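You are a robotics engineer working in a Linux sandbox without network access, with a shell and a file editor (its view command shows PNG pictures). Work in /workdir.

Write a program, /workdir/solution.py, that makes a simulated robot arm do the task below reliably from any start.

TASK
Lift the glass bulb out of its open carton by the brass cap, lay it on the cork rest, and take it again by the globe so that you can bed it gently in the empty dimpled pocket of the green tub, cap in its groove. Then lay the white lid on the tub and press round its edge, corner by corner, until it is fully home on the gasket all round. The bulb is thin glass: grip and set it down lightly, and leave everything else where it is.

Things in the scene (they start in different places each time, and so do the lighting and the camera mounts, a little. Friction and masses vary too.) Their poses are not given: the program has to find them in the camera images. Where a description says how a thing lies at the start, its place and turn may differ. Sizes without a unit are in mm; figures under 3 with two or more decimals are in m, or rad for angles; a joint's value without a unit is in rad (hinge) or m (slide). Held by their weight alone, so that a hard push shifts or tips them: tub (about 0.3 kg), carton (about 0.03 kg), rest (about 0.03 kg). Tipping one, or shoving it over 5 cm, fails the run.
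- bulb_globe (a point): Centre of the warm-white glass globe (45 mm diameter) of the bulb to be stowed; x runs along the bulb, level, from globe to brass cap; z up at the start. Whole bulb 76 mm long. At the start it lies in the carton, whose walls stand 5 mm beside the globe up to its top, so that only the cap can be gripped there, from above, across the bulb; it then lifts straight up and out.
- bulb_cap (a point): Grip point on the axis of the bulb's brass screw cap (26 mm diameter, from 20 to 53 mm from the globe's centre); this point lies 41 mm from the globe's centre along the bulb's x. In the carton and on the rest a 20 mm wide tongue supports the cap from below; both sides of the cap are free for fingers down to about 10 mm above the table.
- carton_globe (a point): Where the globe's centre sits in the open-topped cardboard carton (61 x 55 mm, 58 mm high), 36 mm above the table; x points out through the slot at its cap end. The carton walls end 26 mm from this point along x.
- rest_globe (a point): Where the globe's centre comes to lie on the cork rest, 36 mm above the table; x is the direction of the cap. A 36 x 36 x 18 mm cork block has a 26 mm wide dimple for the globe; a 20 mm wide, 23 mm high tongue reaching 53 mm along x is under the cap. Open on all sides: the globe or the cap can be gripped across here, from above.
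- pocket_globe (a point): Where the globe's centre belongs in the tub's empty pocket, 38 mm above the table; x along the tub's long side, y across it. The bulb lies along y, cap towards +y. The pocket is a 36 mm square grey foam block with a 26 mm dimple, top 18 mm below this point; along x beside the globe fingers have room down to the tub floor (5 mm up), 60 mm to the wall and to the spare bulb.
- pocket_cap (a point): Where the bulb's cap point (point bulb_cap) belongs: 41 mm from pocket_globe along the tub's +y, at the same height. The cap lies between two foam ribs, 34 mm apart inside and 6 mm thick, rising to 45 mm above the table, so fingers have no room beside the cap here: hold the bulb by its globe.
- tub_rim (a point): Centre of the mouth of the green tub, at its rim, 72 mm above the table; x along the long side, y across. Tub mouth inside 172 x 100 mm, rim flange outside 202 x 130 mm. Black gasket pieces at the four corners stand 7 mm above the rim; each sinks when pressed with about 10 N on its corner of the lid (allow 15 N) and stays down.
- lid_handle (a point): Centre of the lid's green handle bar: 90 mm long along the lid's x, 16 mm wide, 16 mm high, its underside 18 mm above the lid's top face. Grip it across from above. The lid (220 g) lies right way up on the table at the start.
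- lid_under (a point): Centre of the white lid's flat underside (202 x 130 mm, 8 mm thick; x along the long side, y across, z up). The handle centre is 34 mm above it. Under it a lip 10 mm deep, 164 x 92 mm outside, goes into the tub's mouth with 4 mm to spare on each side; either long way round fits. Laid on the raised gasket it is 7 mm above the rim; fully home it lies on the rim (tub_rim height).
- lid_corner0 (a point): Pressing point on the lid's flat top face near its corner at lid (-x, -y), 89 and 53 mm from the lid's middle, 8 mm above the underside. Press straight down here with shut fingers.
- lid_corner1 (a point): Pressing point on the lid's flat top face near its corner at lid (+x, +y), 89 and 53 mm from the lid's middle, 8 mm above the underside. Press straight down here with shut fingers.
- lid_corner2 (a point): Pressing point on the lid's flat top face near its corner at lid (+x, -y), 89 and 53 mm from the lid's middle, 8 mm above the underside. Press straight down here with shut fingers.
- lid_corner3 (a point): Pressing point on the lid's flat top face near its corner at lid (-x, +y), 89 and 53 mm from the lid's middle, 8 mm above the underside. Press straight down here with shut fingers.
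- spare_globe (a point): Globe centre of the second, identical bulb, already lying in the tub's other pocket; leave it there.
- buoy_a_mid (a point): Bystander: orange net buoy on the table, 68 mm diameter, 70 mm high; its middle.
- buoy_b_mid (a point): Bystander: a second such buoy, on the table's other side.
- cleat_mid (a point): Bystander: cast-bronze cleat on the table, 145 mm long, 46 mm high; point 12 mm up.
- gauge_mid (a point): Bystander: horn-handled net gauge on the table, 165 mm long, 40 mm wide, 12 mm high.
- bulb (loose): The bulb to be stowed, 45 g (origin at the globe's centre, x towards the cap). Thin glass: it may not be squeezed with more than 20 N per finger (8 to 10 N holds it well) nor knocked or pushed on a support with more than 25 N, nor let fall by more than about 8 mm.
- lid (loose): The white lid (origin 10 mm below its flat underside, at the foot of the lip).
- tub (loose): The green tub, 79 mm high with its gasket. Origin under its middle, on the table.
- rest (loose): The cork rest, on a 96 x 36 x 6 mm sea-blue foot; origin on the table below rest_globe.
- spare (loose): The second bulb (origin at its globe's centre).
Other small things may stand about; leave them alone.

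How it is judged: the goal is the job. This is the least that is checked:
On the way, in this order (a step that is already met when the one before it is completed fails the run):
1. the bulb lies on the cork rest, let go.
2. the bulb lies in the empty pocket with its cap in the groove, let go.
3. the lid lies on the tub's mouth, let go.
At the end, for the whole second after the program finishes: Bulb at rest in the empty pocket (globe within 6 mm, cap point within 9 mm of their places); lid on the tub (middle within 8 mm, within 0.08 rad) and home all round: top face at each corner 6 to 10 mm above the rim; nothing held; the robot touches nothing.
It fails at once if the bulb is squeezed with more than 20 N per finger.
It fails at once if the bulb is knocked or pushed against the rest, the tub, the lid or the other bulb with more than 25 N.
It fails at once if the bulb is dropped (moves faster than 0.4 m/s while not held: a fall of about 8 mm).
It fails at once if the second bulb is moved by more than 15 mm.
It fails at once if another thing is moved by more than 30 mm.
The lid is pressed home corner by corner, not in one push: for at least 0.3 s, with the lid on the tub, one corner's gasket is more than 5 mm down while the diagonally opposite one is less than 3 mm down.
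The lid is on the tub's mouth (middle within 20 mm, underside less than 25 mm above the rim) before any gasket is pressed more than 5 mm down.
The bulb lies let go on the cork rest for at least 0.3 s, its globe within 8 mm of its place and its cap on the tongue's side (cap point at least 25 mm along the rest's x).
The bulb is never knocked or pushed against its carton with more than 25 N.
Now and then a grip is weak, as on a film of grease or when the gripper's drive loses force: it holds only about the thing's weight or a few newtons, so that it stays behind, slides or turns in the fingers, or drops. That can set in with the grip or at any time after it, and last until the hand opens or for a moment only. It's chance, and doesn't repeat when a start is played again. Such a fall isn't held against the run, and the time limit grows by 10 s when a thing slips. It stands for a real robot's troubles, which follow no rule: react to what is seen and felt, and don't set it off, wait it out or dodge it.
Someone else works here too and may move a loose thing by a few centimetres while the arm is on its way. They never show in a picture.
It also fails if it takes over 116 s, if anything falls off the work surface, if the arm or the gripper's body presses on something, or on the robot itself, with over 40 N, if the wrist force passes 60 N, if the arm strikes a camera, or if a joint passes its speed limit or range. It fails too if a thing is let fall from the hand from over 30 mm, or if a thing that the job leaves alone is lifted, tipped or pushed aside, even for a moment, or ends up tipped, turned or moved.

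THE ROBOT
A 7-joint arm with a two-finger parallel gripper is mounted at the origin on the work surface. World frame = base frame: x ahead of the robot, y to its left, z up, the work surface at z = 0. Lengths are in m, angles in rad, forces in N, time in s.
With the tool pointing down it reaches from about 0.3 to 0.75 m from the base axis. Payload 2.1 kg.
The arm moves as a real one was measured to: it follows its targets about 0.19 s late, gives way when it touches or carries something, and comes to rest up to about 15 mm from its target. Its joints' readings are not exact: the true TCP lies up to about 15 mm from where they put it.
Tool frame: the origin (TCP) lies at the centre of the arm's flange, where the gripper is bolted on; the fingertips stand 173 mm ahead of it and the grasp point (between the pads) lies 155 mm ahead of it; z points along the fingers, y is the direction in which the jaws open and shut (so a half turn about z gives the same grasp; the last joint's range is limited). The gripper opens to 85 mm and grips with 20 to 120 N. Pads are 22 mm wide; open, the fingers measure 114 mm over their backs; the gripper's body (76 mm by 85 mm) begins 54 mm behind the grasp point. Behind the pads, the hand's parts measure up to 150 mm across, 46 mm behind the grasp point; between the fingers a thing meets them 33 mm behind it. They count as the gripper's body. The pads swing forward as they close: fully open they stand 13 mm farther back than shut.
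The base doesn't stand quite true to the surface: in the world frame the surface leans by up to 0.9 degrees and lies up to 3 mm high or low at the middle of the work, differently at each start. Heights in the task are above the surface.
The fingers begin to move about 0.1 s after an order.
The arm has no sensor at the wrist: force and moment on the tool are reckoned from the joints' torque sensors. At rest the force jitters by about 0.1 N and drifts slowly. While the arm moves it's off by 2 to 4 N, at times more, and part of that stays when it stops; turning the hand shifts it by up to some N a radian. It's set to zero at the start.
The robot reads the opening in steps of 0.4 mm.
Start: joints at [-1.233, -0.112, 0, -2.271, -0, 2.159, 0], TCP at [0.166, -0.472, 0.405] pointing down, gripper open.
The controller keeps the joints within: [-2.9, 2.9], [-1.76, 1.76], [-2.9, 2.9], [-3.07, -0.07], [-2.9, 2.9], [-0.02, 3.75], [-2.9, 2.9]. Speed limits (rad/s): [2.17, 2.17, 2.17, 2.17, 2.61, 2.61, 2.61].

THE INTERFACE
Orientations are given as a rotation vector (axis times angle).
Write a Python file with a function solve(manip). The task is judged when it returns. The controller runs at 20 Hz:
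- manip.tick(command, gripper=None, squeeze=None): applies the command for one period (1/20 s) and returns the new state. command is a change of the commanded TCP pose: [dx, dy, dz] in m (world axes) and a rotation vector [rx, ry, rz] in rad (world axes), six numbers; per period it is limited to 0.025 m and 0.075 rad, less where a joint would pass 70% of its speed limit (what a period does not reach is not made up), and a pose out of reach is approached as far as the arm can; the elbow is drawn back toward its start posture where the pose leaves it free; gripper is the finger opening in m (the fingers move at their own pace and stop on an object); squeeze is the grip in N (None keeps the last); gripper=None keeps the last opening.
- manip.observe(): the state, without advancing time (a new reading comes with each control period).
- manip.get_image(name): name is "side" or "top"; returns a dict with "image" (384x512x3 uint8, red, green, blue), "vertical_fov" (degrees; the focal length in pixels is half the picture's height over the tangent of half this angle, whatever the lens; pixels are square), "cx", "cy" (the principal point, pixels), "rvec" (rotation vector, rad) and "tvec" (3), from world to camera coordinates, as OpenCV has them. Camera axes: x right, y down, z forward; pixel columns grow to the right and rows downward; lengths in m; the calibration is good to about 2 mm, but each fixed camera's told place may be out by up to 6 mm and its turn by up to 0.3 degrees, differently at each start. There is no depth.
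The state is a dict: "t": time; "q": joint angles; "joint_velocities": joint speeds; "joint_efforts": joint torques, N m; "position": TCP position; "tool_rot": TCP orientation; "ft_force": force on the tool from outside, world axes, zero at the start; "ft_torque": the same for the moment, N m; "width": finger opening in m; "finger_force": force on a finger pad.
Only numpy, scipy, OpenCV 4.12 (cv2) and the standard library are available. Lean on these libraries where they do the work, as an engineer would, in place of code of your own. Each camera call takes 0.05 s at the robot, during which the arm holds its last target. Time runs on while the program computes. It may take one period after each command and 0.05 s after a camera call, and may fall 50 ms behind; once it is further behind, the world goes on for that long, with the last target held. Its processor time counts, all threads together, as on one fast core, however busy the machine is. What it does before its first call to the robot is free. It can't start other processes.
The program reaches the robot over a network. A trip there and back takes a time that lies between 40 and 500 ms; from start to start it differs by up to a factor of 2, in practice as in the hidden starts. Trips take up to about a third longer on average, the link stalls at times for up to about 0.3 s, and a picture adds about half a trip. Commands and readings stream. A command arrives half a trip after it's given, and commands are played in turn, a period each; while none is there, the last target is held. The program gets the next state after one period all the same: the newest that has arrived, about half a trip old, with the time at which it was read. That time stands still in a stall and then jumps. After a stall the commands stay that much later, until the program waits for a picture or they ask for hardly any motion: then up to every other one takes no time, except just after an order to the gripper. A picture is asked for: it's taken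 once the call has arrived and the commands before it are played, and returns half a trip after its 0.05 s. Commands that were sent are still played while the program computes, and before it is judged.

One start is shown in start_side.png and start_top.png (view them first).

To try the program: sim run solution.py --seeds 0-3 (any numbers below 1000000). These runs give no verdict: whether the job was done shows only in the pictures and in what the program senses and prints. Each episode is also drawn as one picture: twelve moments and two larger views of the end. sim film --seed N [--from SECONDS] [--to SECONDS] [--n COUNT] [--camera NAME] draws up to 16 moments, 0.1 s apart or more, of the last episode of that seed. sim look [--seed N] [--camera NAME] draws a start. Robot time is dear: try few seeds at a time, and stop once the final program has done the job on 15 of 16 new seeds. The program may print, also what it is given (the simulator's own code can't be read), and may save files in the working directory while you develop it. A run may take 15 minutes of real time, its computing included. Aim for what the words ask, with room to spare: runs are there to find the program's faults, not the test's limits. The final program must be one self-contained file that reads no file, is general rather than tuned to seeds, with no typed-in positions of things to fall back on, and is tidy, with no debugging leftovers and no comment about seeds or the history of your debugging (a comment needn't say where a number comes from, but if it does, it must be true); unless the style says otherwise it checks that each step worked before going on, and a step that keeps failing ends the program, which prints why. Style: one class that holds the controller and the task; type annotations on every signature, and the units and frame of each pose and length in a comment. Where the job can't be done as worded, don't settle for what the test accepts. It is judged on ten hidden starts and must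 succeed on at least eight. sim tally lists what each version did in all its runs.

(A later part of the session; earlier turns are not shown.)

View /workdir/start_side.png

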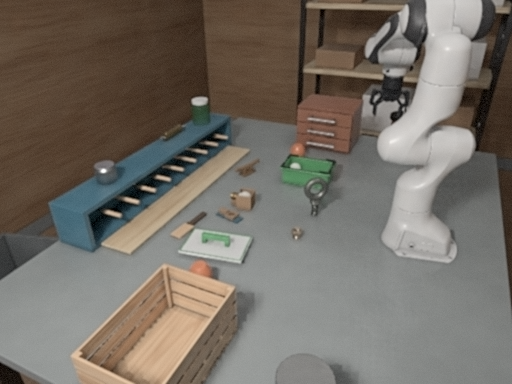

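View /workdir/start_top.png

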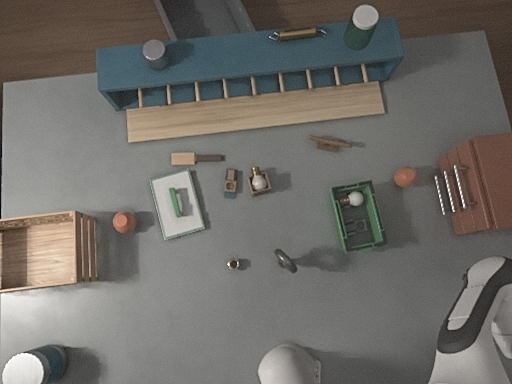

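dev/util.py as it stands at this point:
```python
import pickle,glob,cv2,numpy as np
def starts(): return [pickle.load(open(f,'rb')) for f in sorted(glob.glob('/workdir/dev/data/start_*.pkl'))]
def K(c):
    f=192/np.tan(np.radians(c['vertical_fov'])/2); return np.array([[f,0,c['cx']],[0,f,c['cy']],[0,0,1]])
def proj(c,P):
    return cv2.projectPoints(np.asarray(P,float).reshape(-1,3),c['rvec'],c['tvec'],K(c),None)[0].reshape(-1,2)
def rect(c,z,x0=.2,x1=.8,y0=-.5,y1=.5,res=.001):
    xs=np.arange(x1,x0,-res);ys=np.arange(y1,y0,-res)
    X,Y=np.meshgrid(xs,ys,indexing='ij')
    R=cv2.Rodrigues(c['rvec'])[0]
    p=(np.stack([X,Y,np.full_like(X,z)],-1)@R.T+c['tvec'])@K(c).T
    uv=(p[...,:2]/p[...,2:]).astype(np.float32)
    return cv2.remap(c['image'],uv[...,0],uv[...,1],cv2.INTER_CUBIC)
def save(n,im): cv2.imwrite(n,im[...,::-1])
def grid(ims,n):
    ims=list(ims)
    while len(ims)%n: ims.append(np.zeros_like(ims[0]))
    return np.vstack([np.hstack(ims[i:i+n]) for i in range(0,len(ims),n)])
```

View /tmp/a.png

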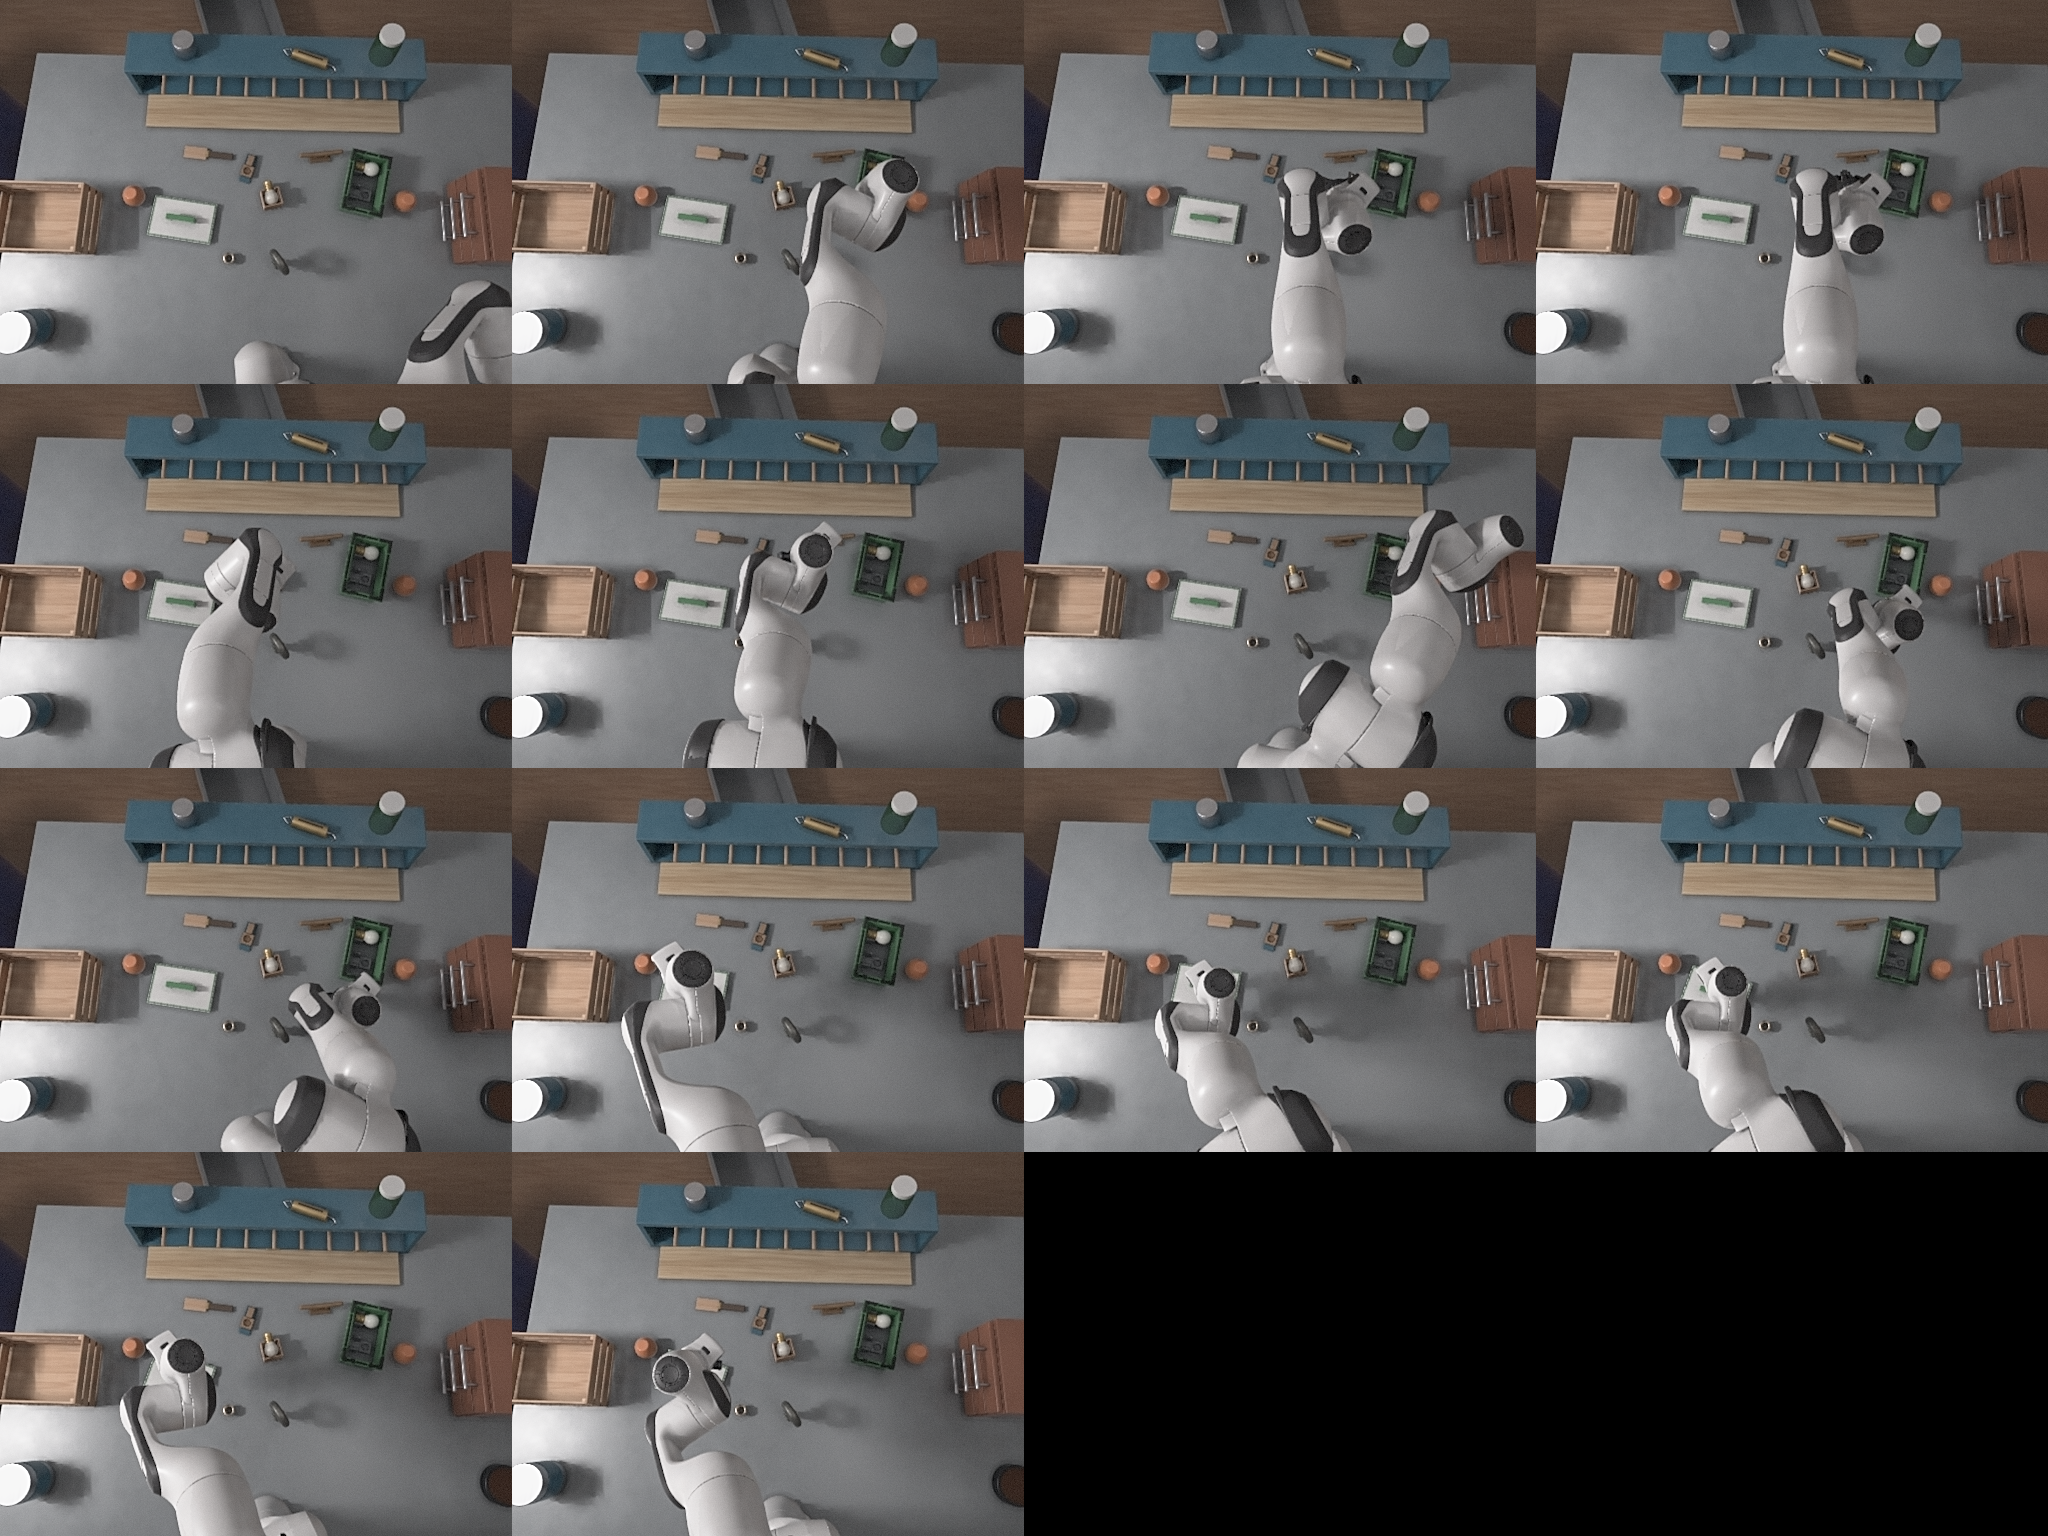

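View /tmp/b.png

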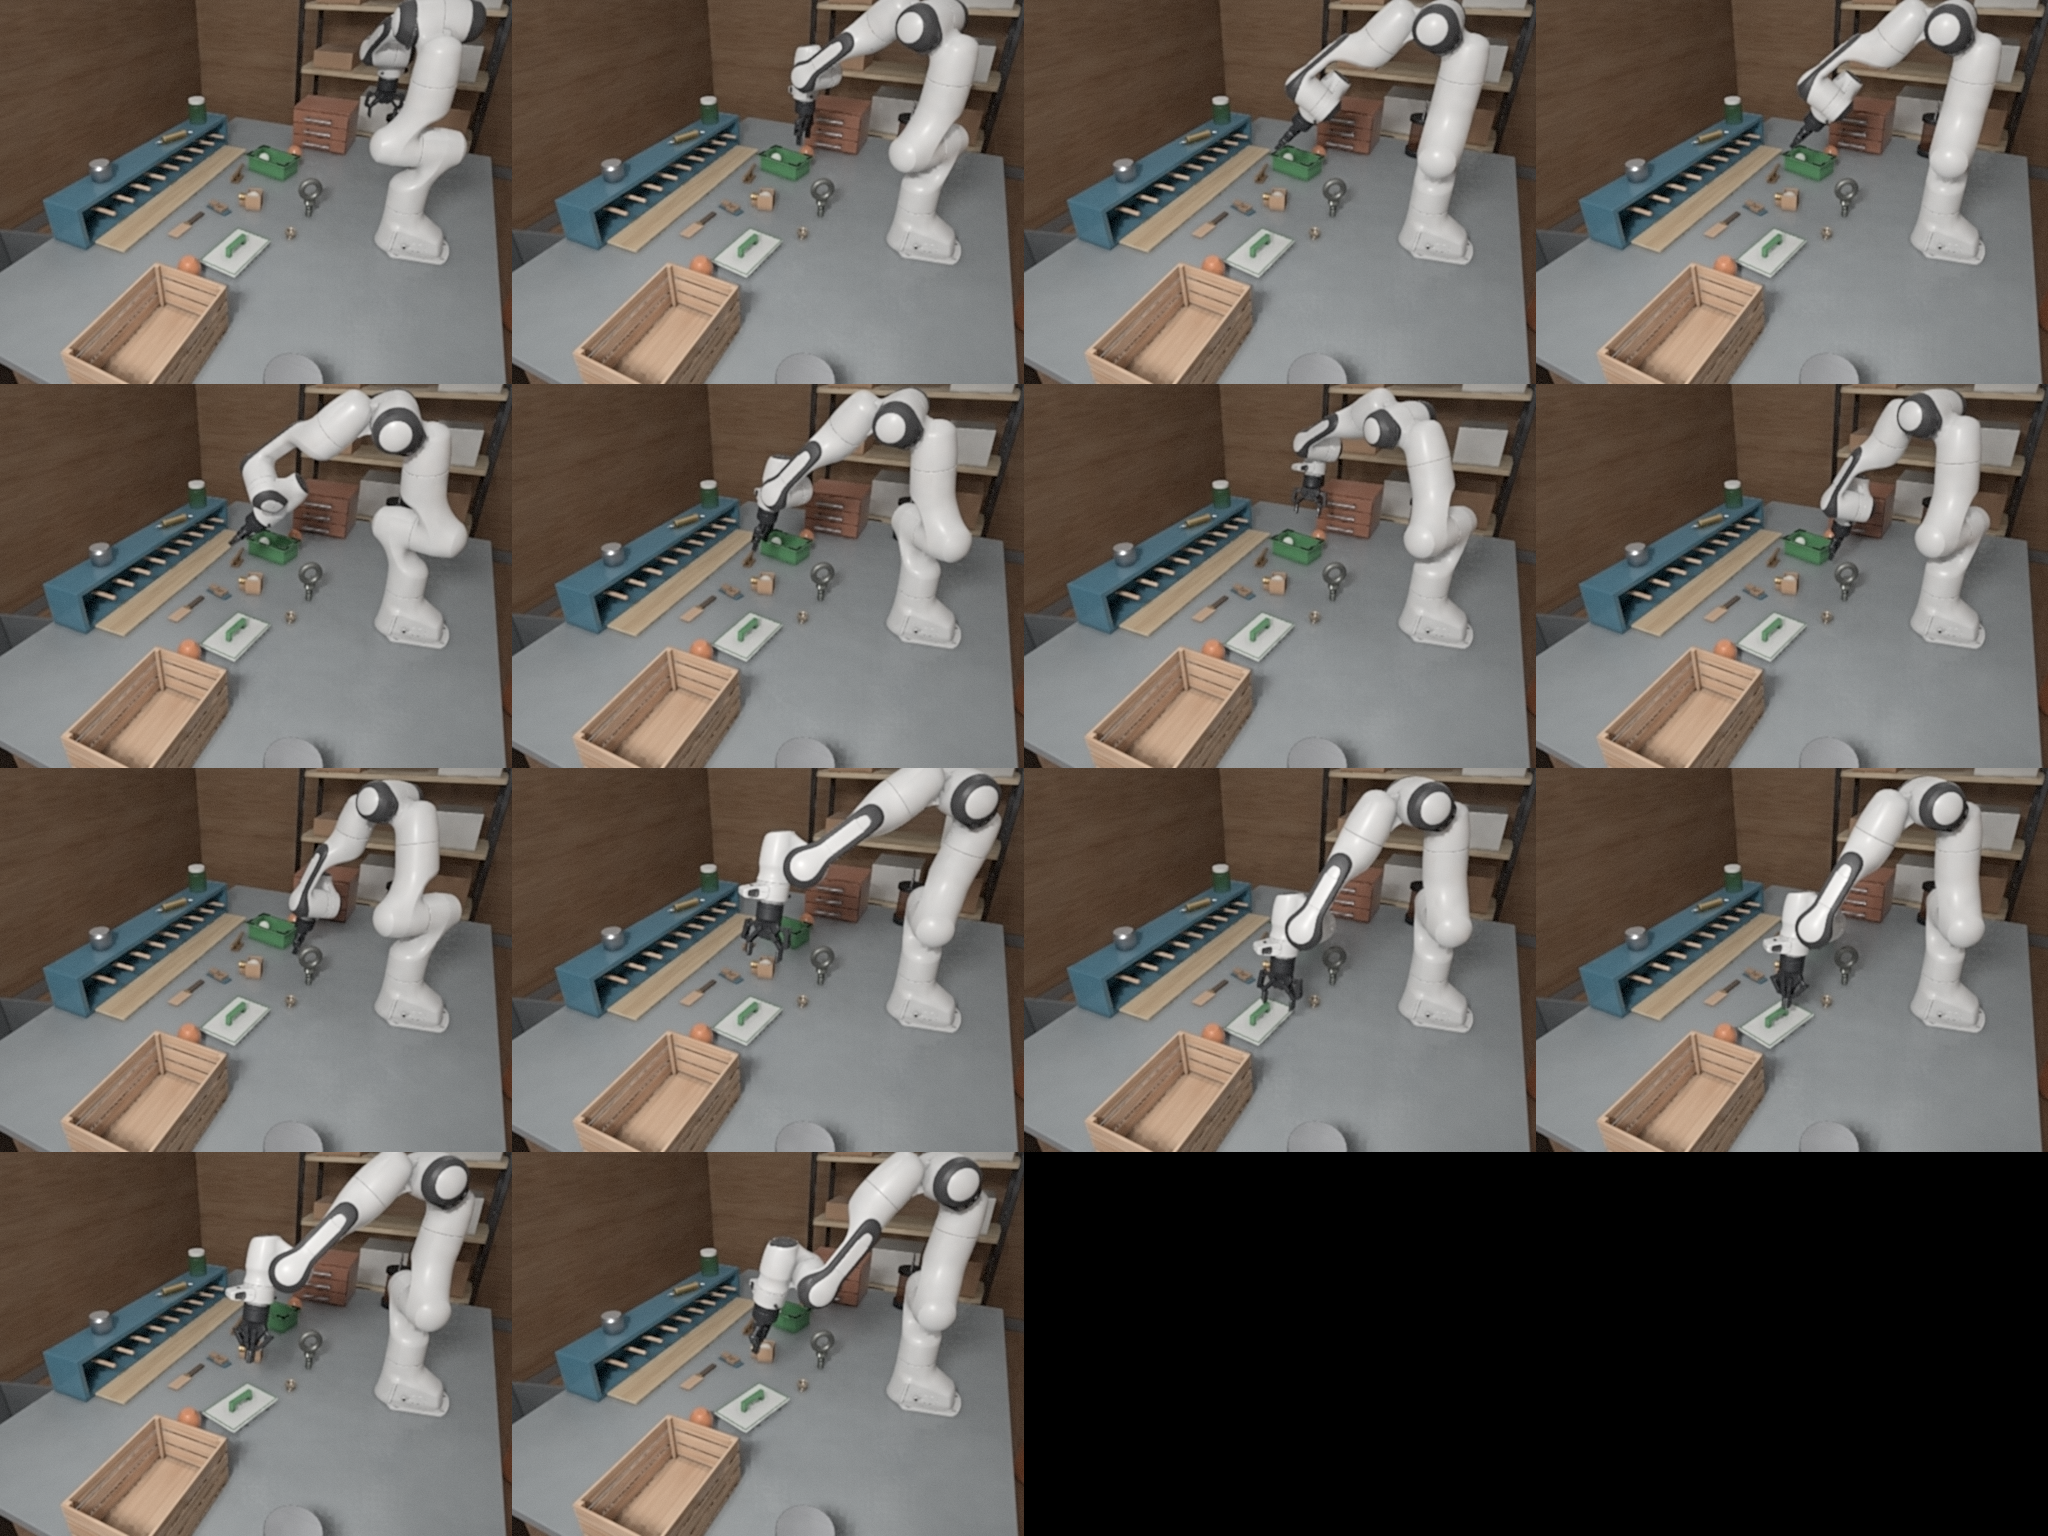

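```bash
cd /workdir/dev; cat > kin.py <<'E'
import numpy as np
from scipy.spatial.transform import Rotation as Rot
DH=[(0,.333,0),(0,0,-np.pi/2),(0,.316,np.pi/2),(.0825,0,np.pi/2),(-.0825,.384,-np.pi/2),(0,0,np.pi/2),(.088,.107,np.pi/2)]
def frames(q):
    T=np.eye(4);out=[]
    for (a,d,al),t in zip(DH,q):
        ca,sa,c,s=np.cos(al),np.sin(al),np.cos(t),np.sin(t)
        T=T@np.array([[c,-s,0,a],[s*ca,c*ca,-sa,-sa*d],[s*sa,c*sa,ca,ca*d],[0,0,0,1]]);out.append(T)
    return out
def jac(q):
    F=frames(q);p=F[-1][:3,3]
    return np.array([np.r_[np.cross(f[:3,2],p-f[:3,3]),f[:3,2]] for f in F]).T
E
cat > an2.py <<'E'
from util import *
from kin import *
np.set_printoptions(precision=3,suppress=True,linewidth=200)
log,im=pickle.load(open('probe1.pkl','rb'))
for i in list(range(0,130,6))+list(range(130,1100,20)):
    l=log[i];T=frames(l['q'])[-1]
    print(i,l['q'],(T[:3,3]-l['position'])*1e3,(Rot.from_matrix(T[:3,:3]).inv()*Rot.from_rotvec(l['tool_rot'])).as_rotvec())
t=np.array([l['t'] for l in log]);print(np.diff(t)[:100])
save('/tmp/a.png',grid([cv2.resize(cv2.getRectSubPix(x['side']['image'],(80,100),tuple(proj(x['side'],x['s']['position']+Rot.from_rotvec(x['s']['tool_rot']).apply([0,0,.06]))[0].round())),None,fx=5,fy=5,interpolation=cv2.INTER_CUBIC) for x in im],5))
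save('/tmp/b.png',grid([cv2.resize(cv2.getRectSubPix(x['top']['image'],(80,80),tuple(proj(x['top'],x['s']['position']+Rot.from_rotvec(x['s']['tool_rot']).apply([0,0,-.19]))[0].round())),None,fx=4,fy=4,interpolation=cv2.INTER_CUBIC) for x in im],5))
E
python3 an2.py
```

View /tmp/a.png

View /tmp/b.png

```text
0 [-1.233 -0.113  0.    -2.27  -0.     2.159 -0.   ] [-0. -0.  0.] [ 0. -0. -0.]
6 [-1.233 -0.113  0.001 -2.27  -0.     2.159  0.   ] [-0.  0. -0.] [ 0. -0. -0.]
12 [-1.211 -0.115  0.025 -2.279  0.     2.159 -0.025] [-0. -0.  0.] [ 0.  0. -0.]
18 [-1.139 -0.149  0.077 -2.334  0.     2.166 -0.091] [-0. -0.  0.] [ 0.  0. -0.]
24 [-1.03  -0.183  0.145 -2.394  0.016  2.194 -0.182] [-0. -0.  0.] [ 0.  0. -0.]
30 [-0.9   -0.186  0.215 -2.418  0.03   2.223 -0.275] [-0. -0. -0.] [ 0.  0. -0.]
36 [-0.787 -0.16   0.265 -2.413  0.03   2.254 -0.353] [-0. -0.  0.] [ 0.  0. -0.]
42 [-0.712 -0.11   0.279 -2.376  0.03   2.264 -0.405] [-0. -0. -0.] [ 0.  0. -0.]
48 [-0.685 -0.087  0.27  -2.358  0.03   2.265 -0.421] [-0. -0. -0.] [ 0.  0. -0.]
54 [-0.662 -0.086  0.243 -2.357  0.03   2.265 -0.425] [-0. -0.  0.] [ 0.  0. -0.]
60 [-0.639 -0.086  0.22  -2.357  0.03   2.265 -0.425] [-0. -0.  0.] [ 0.  0. -0.]
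66 [-0.617 -0.086  0.199 -2.357  0.03   2.265 -0.425] [-0. -0.  0.] [ 0.  0. -0.]
72 [-0.586 -0.085  0.168 -2.357  0.03   2.265 -0.425] [-0. -0.  0.] [ 0.  0. -0.]
78 [-0.579 -0.081  0.163 -2.351  0.029  2.265 -0.425] [-0. -0. -0.] [ 0.  0. -0.]
84 [-0.565 -0.078  0.149 -2.349  0.027  2.265 -0.425] [-0. -0.  0.] [ 0.  0. -0.]
90 [-0.551 -0.074  0.136 -2.345  0.026  2.265 -0.425] [-0. -0.  0.] [ 0.  0. -0.]
96 [-0.537 -0.07   0.124 -2.34   0.025  2.265 -0.425] [-0. -0. -0.] [ 0.  0. -0.]
102 [-0.526 -0.068  0.113 -2.338  0.024  2.265 -0.425] [-0. -0.  0.] [ 0.  0. -0.]
108 [-0.515 -0.062  0.104 -2.332  0.023  2.265 -0.425] [-0. -0.  0.] [ 0.  0. -0.]
114 [-0.506 -0.061  0.094 -2.331  0.023  2.265 -0.425] [-0. -0.  0.] [ 0.  0. -0.]
120 [-0.499 -0.061  0.085 -2.331  0.022  2.265 -0.425] [-0. -0. -0.] [ 0.  0. -0.]
126 [-0.492 -0.061  0.078 -2.331  0.022  2.265 -0.425] [-0. -0.  0.] [ 0.  0. -0.]
130 [-0.488 -0.061  0.073 -2.331  0.021  2.265 -0.425] [-0. -0.  0.] [ 0.  0. -0.]
150 [-0.472 -0.061  0.054 -2.332  0.02   2.265 -0.425] [-0. -0.  0.] [ 0.  0. -0.]
170 [-0.459 -0.061  0.044 -2.337  0.019  2.265 -0.425] [-0. -0.  0.] [ 0.  0. -0.]
190 [-0.448 -0.062  0.038 -2.339  0.019  2.265 -0.425] [-0. -0. -0.] [ 0.  0. -0.]
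210 [-0.435 -0.068  0.035 -2.346  0.019  2.265 -0.422] [-0. -0.  0.] [ 0.  0. -0.]
230 [-0.429 -0.074  0.03  -2.347  0.019  2.265 -0.422] [-0. -0.  0.] [ 0.  0. -0.]
250 [-0.425 -0.084  0.025 -2.347  0.019  2.265 -0.422] [-0. -0.  0.] [ 0.  0. -0.]
270 [-0.422 -0.084  0.022 -2.349  0.019  2.265 -0.422] [-0. -0.  0.] [ 0.  0. -0.]
290 [-0.42  -0.084  0.02  -2.357  0.019  2.265 -0.422] [-0. -0. -0.] [ 0.  0. -0.]
310 [-0.346 -0.089  0.022 -2.483  0.162  2.636 -0.453] [-0. -0.  0.] [0. 0. 0.]
330 [ 0.01  -0.065 -0.062 -2.527  1.313  3.092 -1.356] [ 0. -0.  0.] [ 0. -0.  0.]
350 [ 0.01  -0.062 -0.063 -2.524  1.32   3.092 -1.363] [-0. -0.  0.] [ 0. -0.  0.]
370 [ 0.017 -0.059 -0.057 -2.516  1.383  3.1   -1.41 ] [ 0. -0.  0.] [ 0. -0.  0.]
390 [ 0.546  0.074 -0.481 -2.24   2.827  3.202 -2.744] [ 0. -0.  0.] [ 0. -0.  0.]
410 [ 1.209  0.174 -1.046 -2.244  2.579  3.181 -2.353] [ 0. -0.  0.] [ 0. -0.  0.]
430 [ 1.031  0.183 -0.85  -2.396  1.423  3.175 -1.205] [ 0. -0.  0.] [ 0. -0.  0.]
450 [ 1.072  0.218 -1.142 -2.369  0.493  2.7   -0.464] [ 0. -0.  0.] [ 0. -0.  0.]
470 [ 0.757  0.155 -0.843 -2.362  0.318  2.7   -0.363] [ 0. -0.  0.] [ 0. -0.  0.]
490 [ 0.204  0.163 -0.593 -2.191  0.47   2.387 -1.467] [ 0. -0.  0.] [0. 0. 0.]
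510 [-0.311  0.396 -0.36  -1.76   0.386  1.962 -2.375] [ 0. -0. -0.] [-0.  0.  0.]
530 [-0.454  0.398 -0.197 -1.743  0.323  1.961 -2.363] [-0. -0.  0.] [-0.  0. -0.]
550 [-0.443  0.132 -0.131 -2.164  0.354  2.308 -1.599] [-0. -0.  0.] [0. 0. 0.]
570 [-0.443 -0.165 -0.037 -2.574  0.267  2.613 -0.717] [-0. -0.  0.] [0. 0. 0.]
590 [-0.421  0.102  0.005 -2.631  0.55   2.935 -0.942] [-0. -0.  0.] [0. 0. 0.]
610 [-0.482  0.138  0.071 -2.614  0.581  2.954 -0.97 ] [-0. -0.  0.] [0. 0. 0.]
630 [-0.534  0.163  0.125 -2.614  0.582  2.981 -0.978] [-0. -0.  0.] [0. 0. 0.]
650 [-0.592  0.195  0.186 -2.609  0.588  3.011 -0.989] [-0. -0.  0.] [0. 0. 0.]
670 [-0.655  0.23   0.249 -2.605  0.588  3.043 -0.993] [-0. -0. -0.] [0. 0. 0.]
690 [-0.718  0.267  0.308 -2.601  0.573  3.078 -0.993] [-0. -0.  0.] [0. 0. 0.]
710 [-0.775  0.293  0.35  -2.601  0.506  3.101 -0.963] [-0. -0.  0.] [0. 0. 0.]
730 [-0.811  0.296  0.373 -2.612  0.415  3.118 -0.89 ] [-0. -0.  0.] [0. 0. 0.]
750 [-0.835  0.298  0.383 -2.618  0.326  3.126 -0.818] [-0. -0. -0.] [0. 0. 0.]
770 [-0.895 -0.23   0.411 -2.549  0.385  2.546 -0.795] [-0. -0. -0.] [ 0.  0. -0.]
790 [-0.596 -0.367  0.315 -2.606  0.392  2.433 -0.879] [-0. -0. -0.] [ 0.  0. -0.]
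810 [ 0.037 -0.39   0.355 -2.594  0.454  2.366 -1.178] [ 0. -0.  0.] [ 0.  0. -0.]
830 [ 0.251 -0.275  0.251 -2.505  0.415  2.365 -1.241] [ 0. -0. -0.] [ 0.  0. -0.]
850 [ 0.368 -0.025  0.175 -2.582  0.474  2.666 -1.332] [ 0. -0.  0.] [ 0.  0. -0.]
870 [ 0.396  0.121  0.169 -2.577  0.579  2.794 -1.441] [ 0. -0.  0.] [0. 0. 0.]
890 [ 0.404  0.121  0.157 -2.563  0.582  2.801 -1.445] [ 0. -0. -0.] [0. 0. 0.]
910 [ 0.412  0.121  0.151 -2.563  0.585  2.801 -1.445] [ 0. -0.  0.] [0. 0. 0.]
930 [ 0.419  0.121  0.145 -2.563  0.586  2.801 -1.446] [ 0. -0.  0.] [0. 0. 0.]
950 [ 0.422  0.121  0.141 -2.563  0.588  2.801 -1.447] [ 0. -0.  0.] [0. 0. 0.]
970 [ 0.43   0.121  0.139 -2.564  0.59   2.801 -1.447] [ 0. -0.  0.] [0. 0. 0.]
990 [ 0.43   0.121  0.137 -2.562  0.59   2.801 -1.448] [ 0. -0.  0.] [0. 0. 0.]
1010 [ 0.43   0.121  0.136 -2.563  0.59   2.801 -1.448] [ 0. -0.  0.] [0. 0. 0.]
1030 [ 0.442 -0.124  0.082 -2.549  0.42   2.555 -1.287] [ 0. -0. -0.] [0. 0. 0.]
1050 [ 0.486 -0.159  0.033 -2.547  0.392  2.524 -1.26 ] [ 0. -0. -0.] [ 0.  0. -0.]
1070 [ 0.454 -0.159  0.073 -2.566  0.259  2.627 -0.617] [ 0. -0.  0.] [ 0.  0. -0.]
1090 [ 0.265 -0.159  0.242 -2.577 -0.142  2.663  0.6  ] [ 0. -0. -0.] [ 0. -0. -0.]
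[0.05  0.05  0.042 0.058 0.042 0.05  0.05  0.058 0.05  0.042 0.05  0.058 0.042 0.05  0.05  0.05  0.058 0.05  0.05  0.042 0.05  0.05  0.058 0.042 0.05  0.05  0.05  0.05  0.058 0.042 0.058 0.05  0.05
 0.05  0.05  0.042 0.058 0.05  0.042 0.05  0.05  0.05  0.058 0.05  0.042 0.05  0.05  0.058 0.05  0.042 0.058 0.05  0.042 0.058 0.042 0.05  0.058 0.05  0.05  0.042 0.058 0.042 0.05  0.05  0.05  0.05
 0.058 0.05  0.05  0.592 0.058 0.042 0.05  0.058 0.042 0.05  0.05  0.058 0.042 0.05  0.05  0.05  0.05  0.058 0.042 0.05  0.05  0.05  0.058 0.042 0.05  0.058 0.042 0.05  0.05  0.058 0.042 0.05  0.058
 0.042]
```

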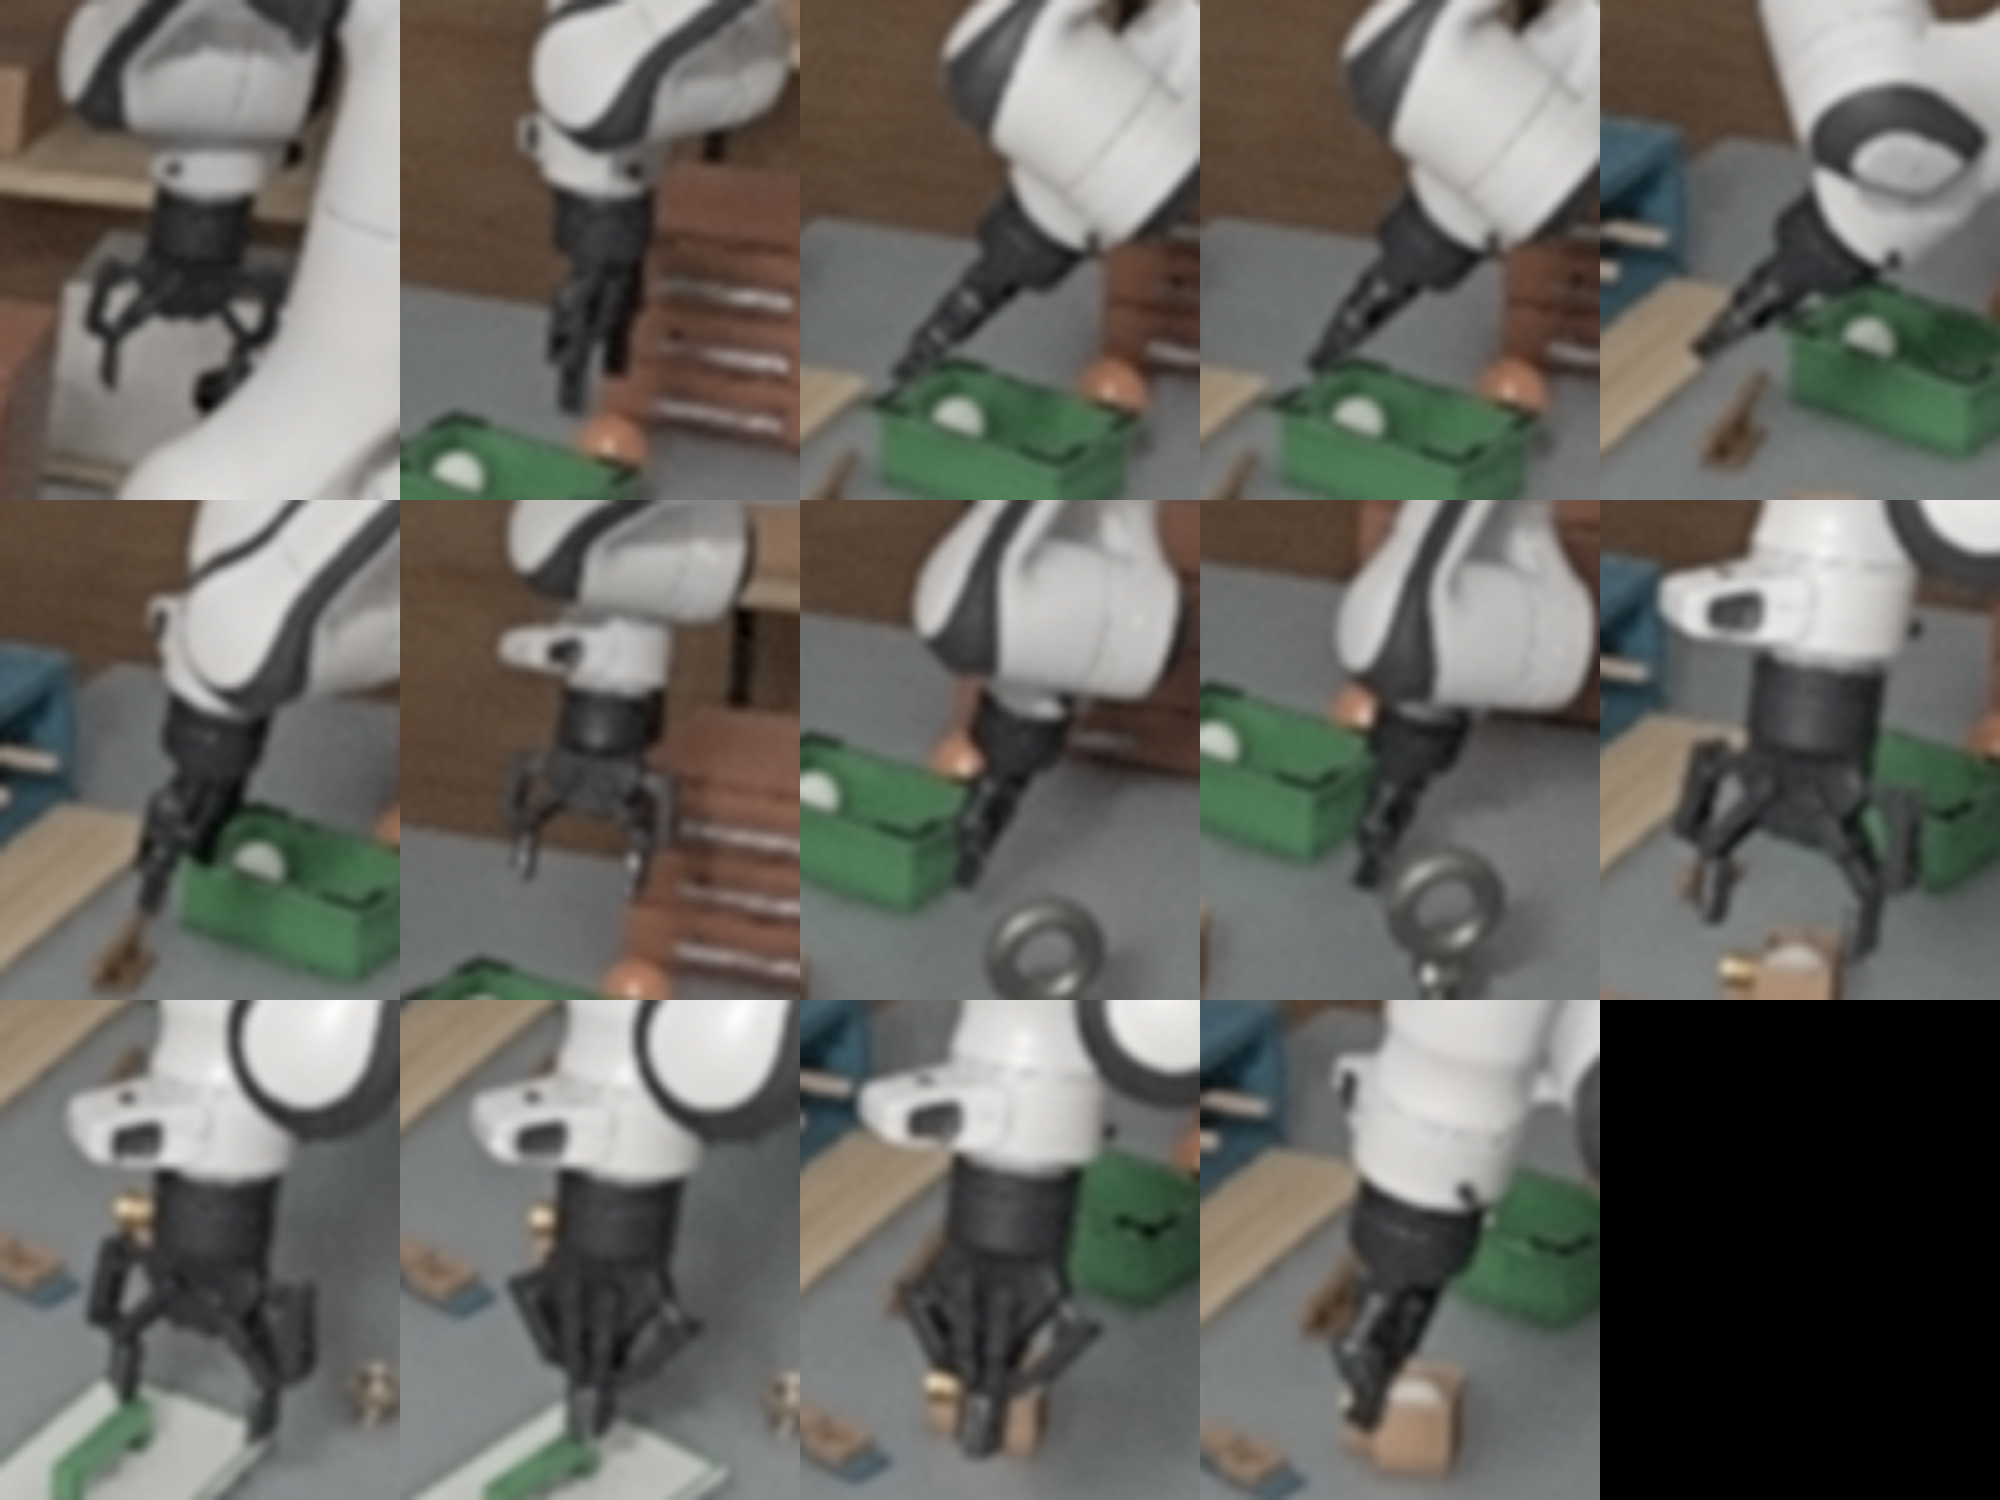

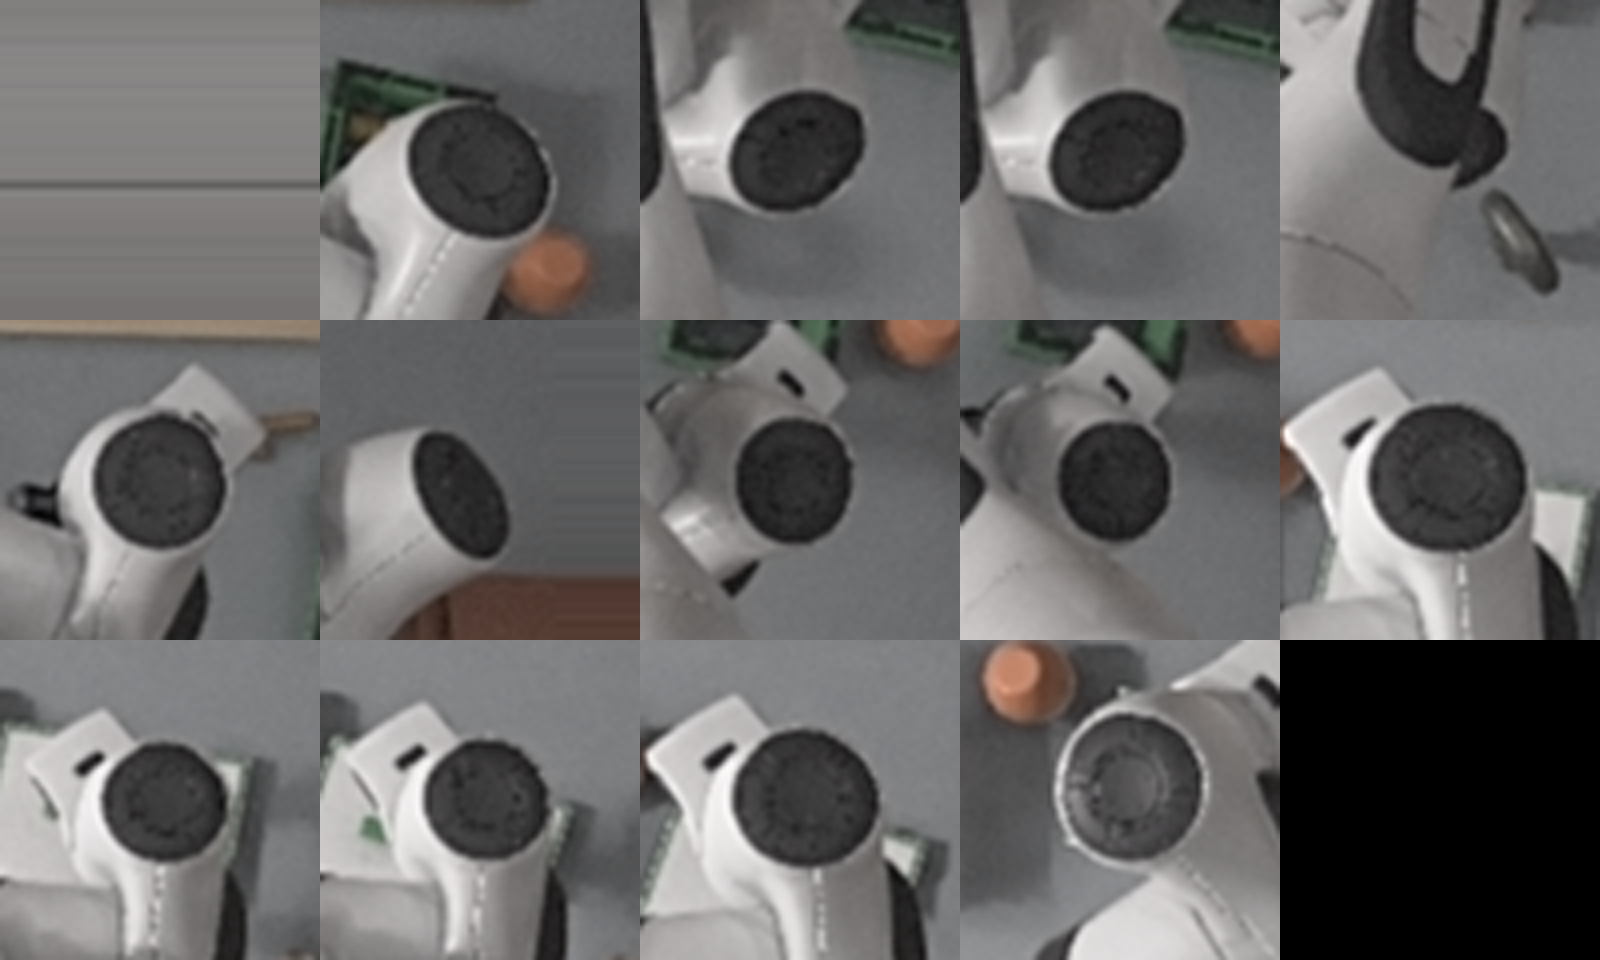

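```bash
cd /workdir; cat > dev/probe2.py <<'E'
import pickle, time, numpy as np
from scipy.spatial.transform import Rotation as Rot
def down(yaw,roll=0,pitch=0): return Rot.from_euler('x',roll)*Rot.from_euler('y',pitch)*Rot.from_euler('z',yaw)*Rot.from_euler('x',np.pi)
class P:
    def __init__(s,m):
        s.m=m; s.s=m.observe(); s.p=s.s['position'].copy(); s.R=Rot.from_rotvec(s.s['tool_rot']); s.log=[]; s.im=[]; s.tag=''; s.s0=s.s
    def tick(s,p,R,g=None,sq=None):
        s.s=s.m.tick(np.r_[p-s.p,(R*s.R.inv()).as_rotvec()],g,sq); s.p=p.copy(); s.R=R
        s.log.append(dict(s.s,cp=p.copy(),cR=R.as_rotvec(),tag=s.tag,g=g))
    def move(s,p,R,T=None,g=None):
        p0=s.p.copy();R0=s.R;w=(R*R0.inv()).as_rotvec();p=np.array(p,float)
        if T is None: T=max(.6,np.linalg.norm(p-p0)/.22,np.linalg.norm(w)/.65)
        n=int(T*20)
        for i in range(1,n+1):
            u=i/n;u=.5-.5*np.cos(np.pi*u)
            s.tick(p0+(p-p0)*u,Rot.from_rotvec(w*u)*R0,g)
    def wait(s,T,g=None,sq=None):
        for i in range(int(T*20)): s.tick(s.p,s.R,g,sq)
    def pic(s):
        a=s.m.get_image('top');s1=s.m.observe();b=s.m.get_image('side');s.s=s.m.observe()
        s.im.append(dict(top=a,side=b,s=s.s,s1=s1,tag=s.tag,i=len(s.log)))
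def solve(m):
    r=P(m); r.pic()
    rng=np.random.default_rng(int(abs(r.im[0]['top']['rvec'][0])*1e6))
    r.tag='cal'
    poses=[(.46,-.3,.30,0,0),(.62,-.22,.29,1.3,0),(.62,-.03,.29,0,0),(.47,-.03,.30,.3,0),(.5,.02,.33,1.0,.6),(.5,.12,.29,1.5,0),(.6,.27,.29,1.4,0),(.46,.3,.29,.6,0),(.5,.2,.33,-.5,-.6),(.52,.1,.29,-.9,0),(.55,0,.42,0,0),(.42,.15,.27,-.3,0)]
    for x,y,z,yaw,roll in poses:
        r.move(np.array([x,y,z])+rng.uniform(-.02,.02,3)*[1,1,.3],down(yaw+rng.uniform(-.2,.2),roll),g=rng.choice([0,.026,.045,.06,.085])); r.wait(.9); r.pic()
    r.move([.52,.1,.31],down(0)); r.wait(.6)
    r.tag='small'
    for k in range(12):
        r.move(np.array([.52,.1,.31])+rng.uniform(-.015,.015,3),down(rng.uniform(-.04,.04),rng.uniform(-.03,.03),rng.uniform(-.03,.03)),T=rng.choice([.05,.4,.8])); r.wait(.7)
    r.pic()
    pickle.dump((r.log,r.im,r.s0),open('/workdir/dev/probe2_%d.pkl'%time.time_ns(),'wb'))
E
time sim run dev/probe2.py --seeds 1-4; ls dev
```

```text
seed 1: ran (53.08 s, 0.05 s of it while the program computed)
  peaks (forces smoothed over 0.04 s; joint_speed as a share of its limit): {'wrist_N': 1.9, 'joint_speed': 0.52}
seed 2: ran (54.35 s, 0.21 s of it while the program computed)
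  peaks (forces smoothed over 0.04 s; joint_speed as a share of its limit): {'wrist_N': 2.04, 'joint_speed': 0.56}; upsets: ['rest was moved 19 mm at 9.5 s']
seed 3: ran (50.95 s, 0.1 s of it while the program computed)
  peaks (forces smoothed over 0.04 s; joint_speed as a share of its limit): {'wrist_N': 2.23, 'joint_speed': 0.49}; upsets: ['rest was moved 25 mm at 8.0 s']
seed 4: ran (50.55 s, 0.1 s of it while the program computed)
  peaks (forces smoothed over 0.04 s; joint_speed as a share of its limit): {'wrist_N': 2.17, 'joint_speed': 0.51}
seed 1 drawn, picture: /workdir/pics/film_21_1.png
seed 2 drawn, picture: /workdir/pics/film_21_2.png
seed 3 drawn, picture: /workdir/pics/film_21_3.png
seed 4 drawn, picture: /workdir/pics/film_21_4.png
4 run
an1.py
an2.py
data
grab.py
kin.py
probe1.pkl
probe1.py
probe2.py
probe2_1799215716250096901.pkl
probe2_1799215718538354542.pkl
probe2_1799215721405848289.pkl
probe2_1799215721850198247.pkl
util.py

real	2m55.138s
user	0m0.055s
sys	0m0.027s
```

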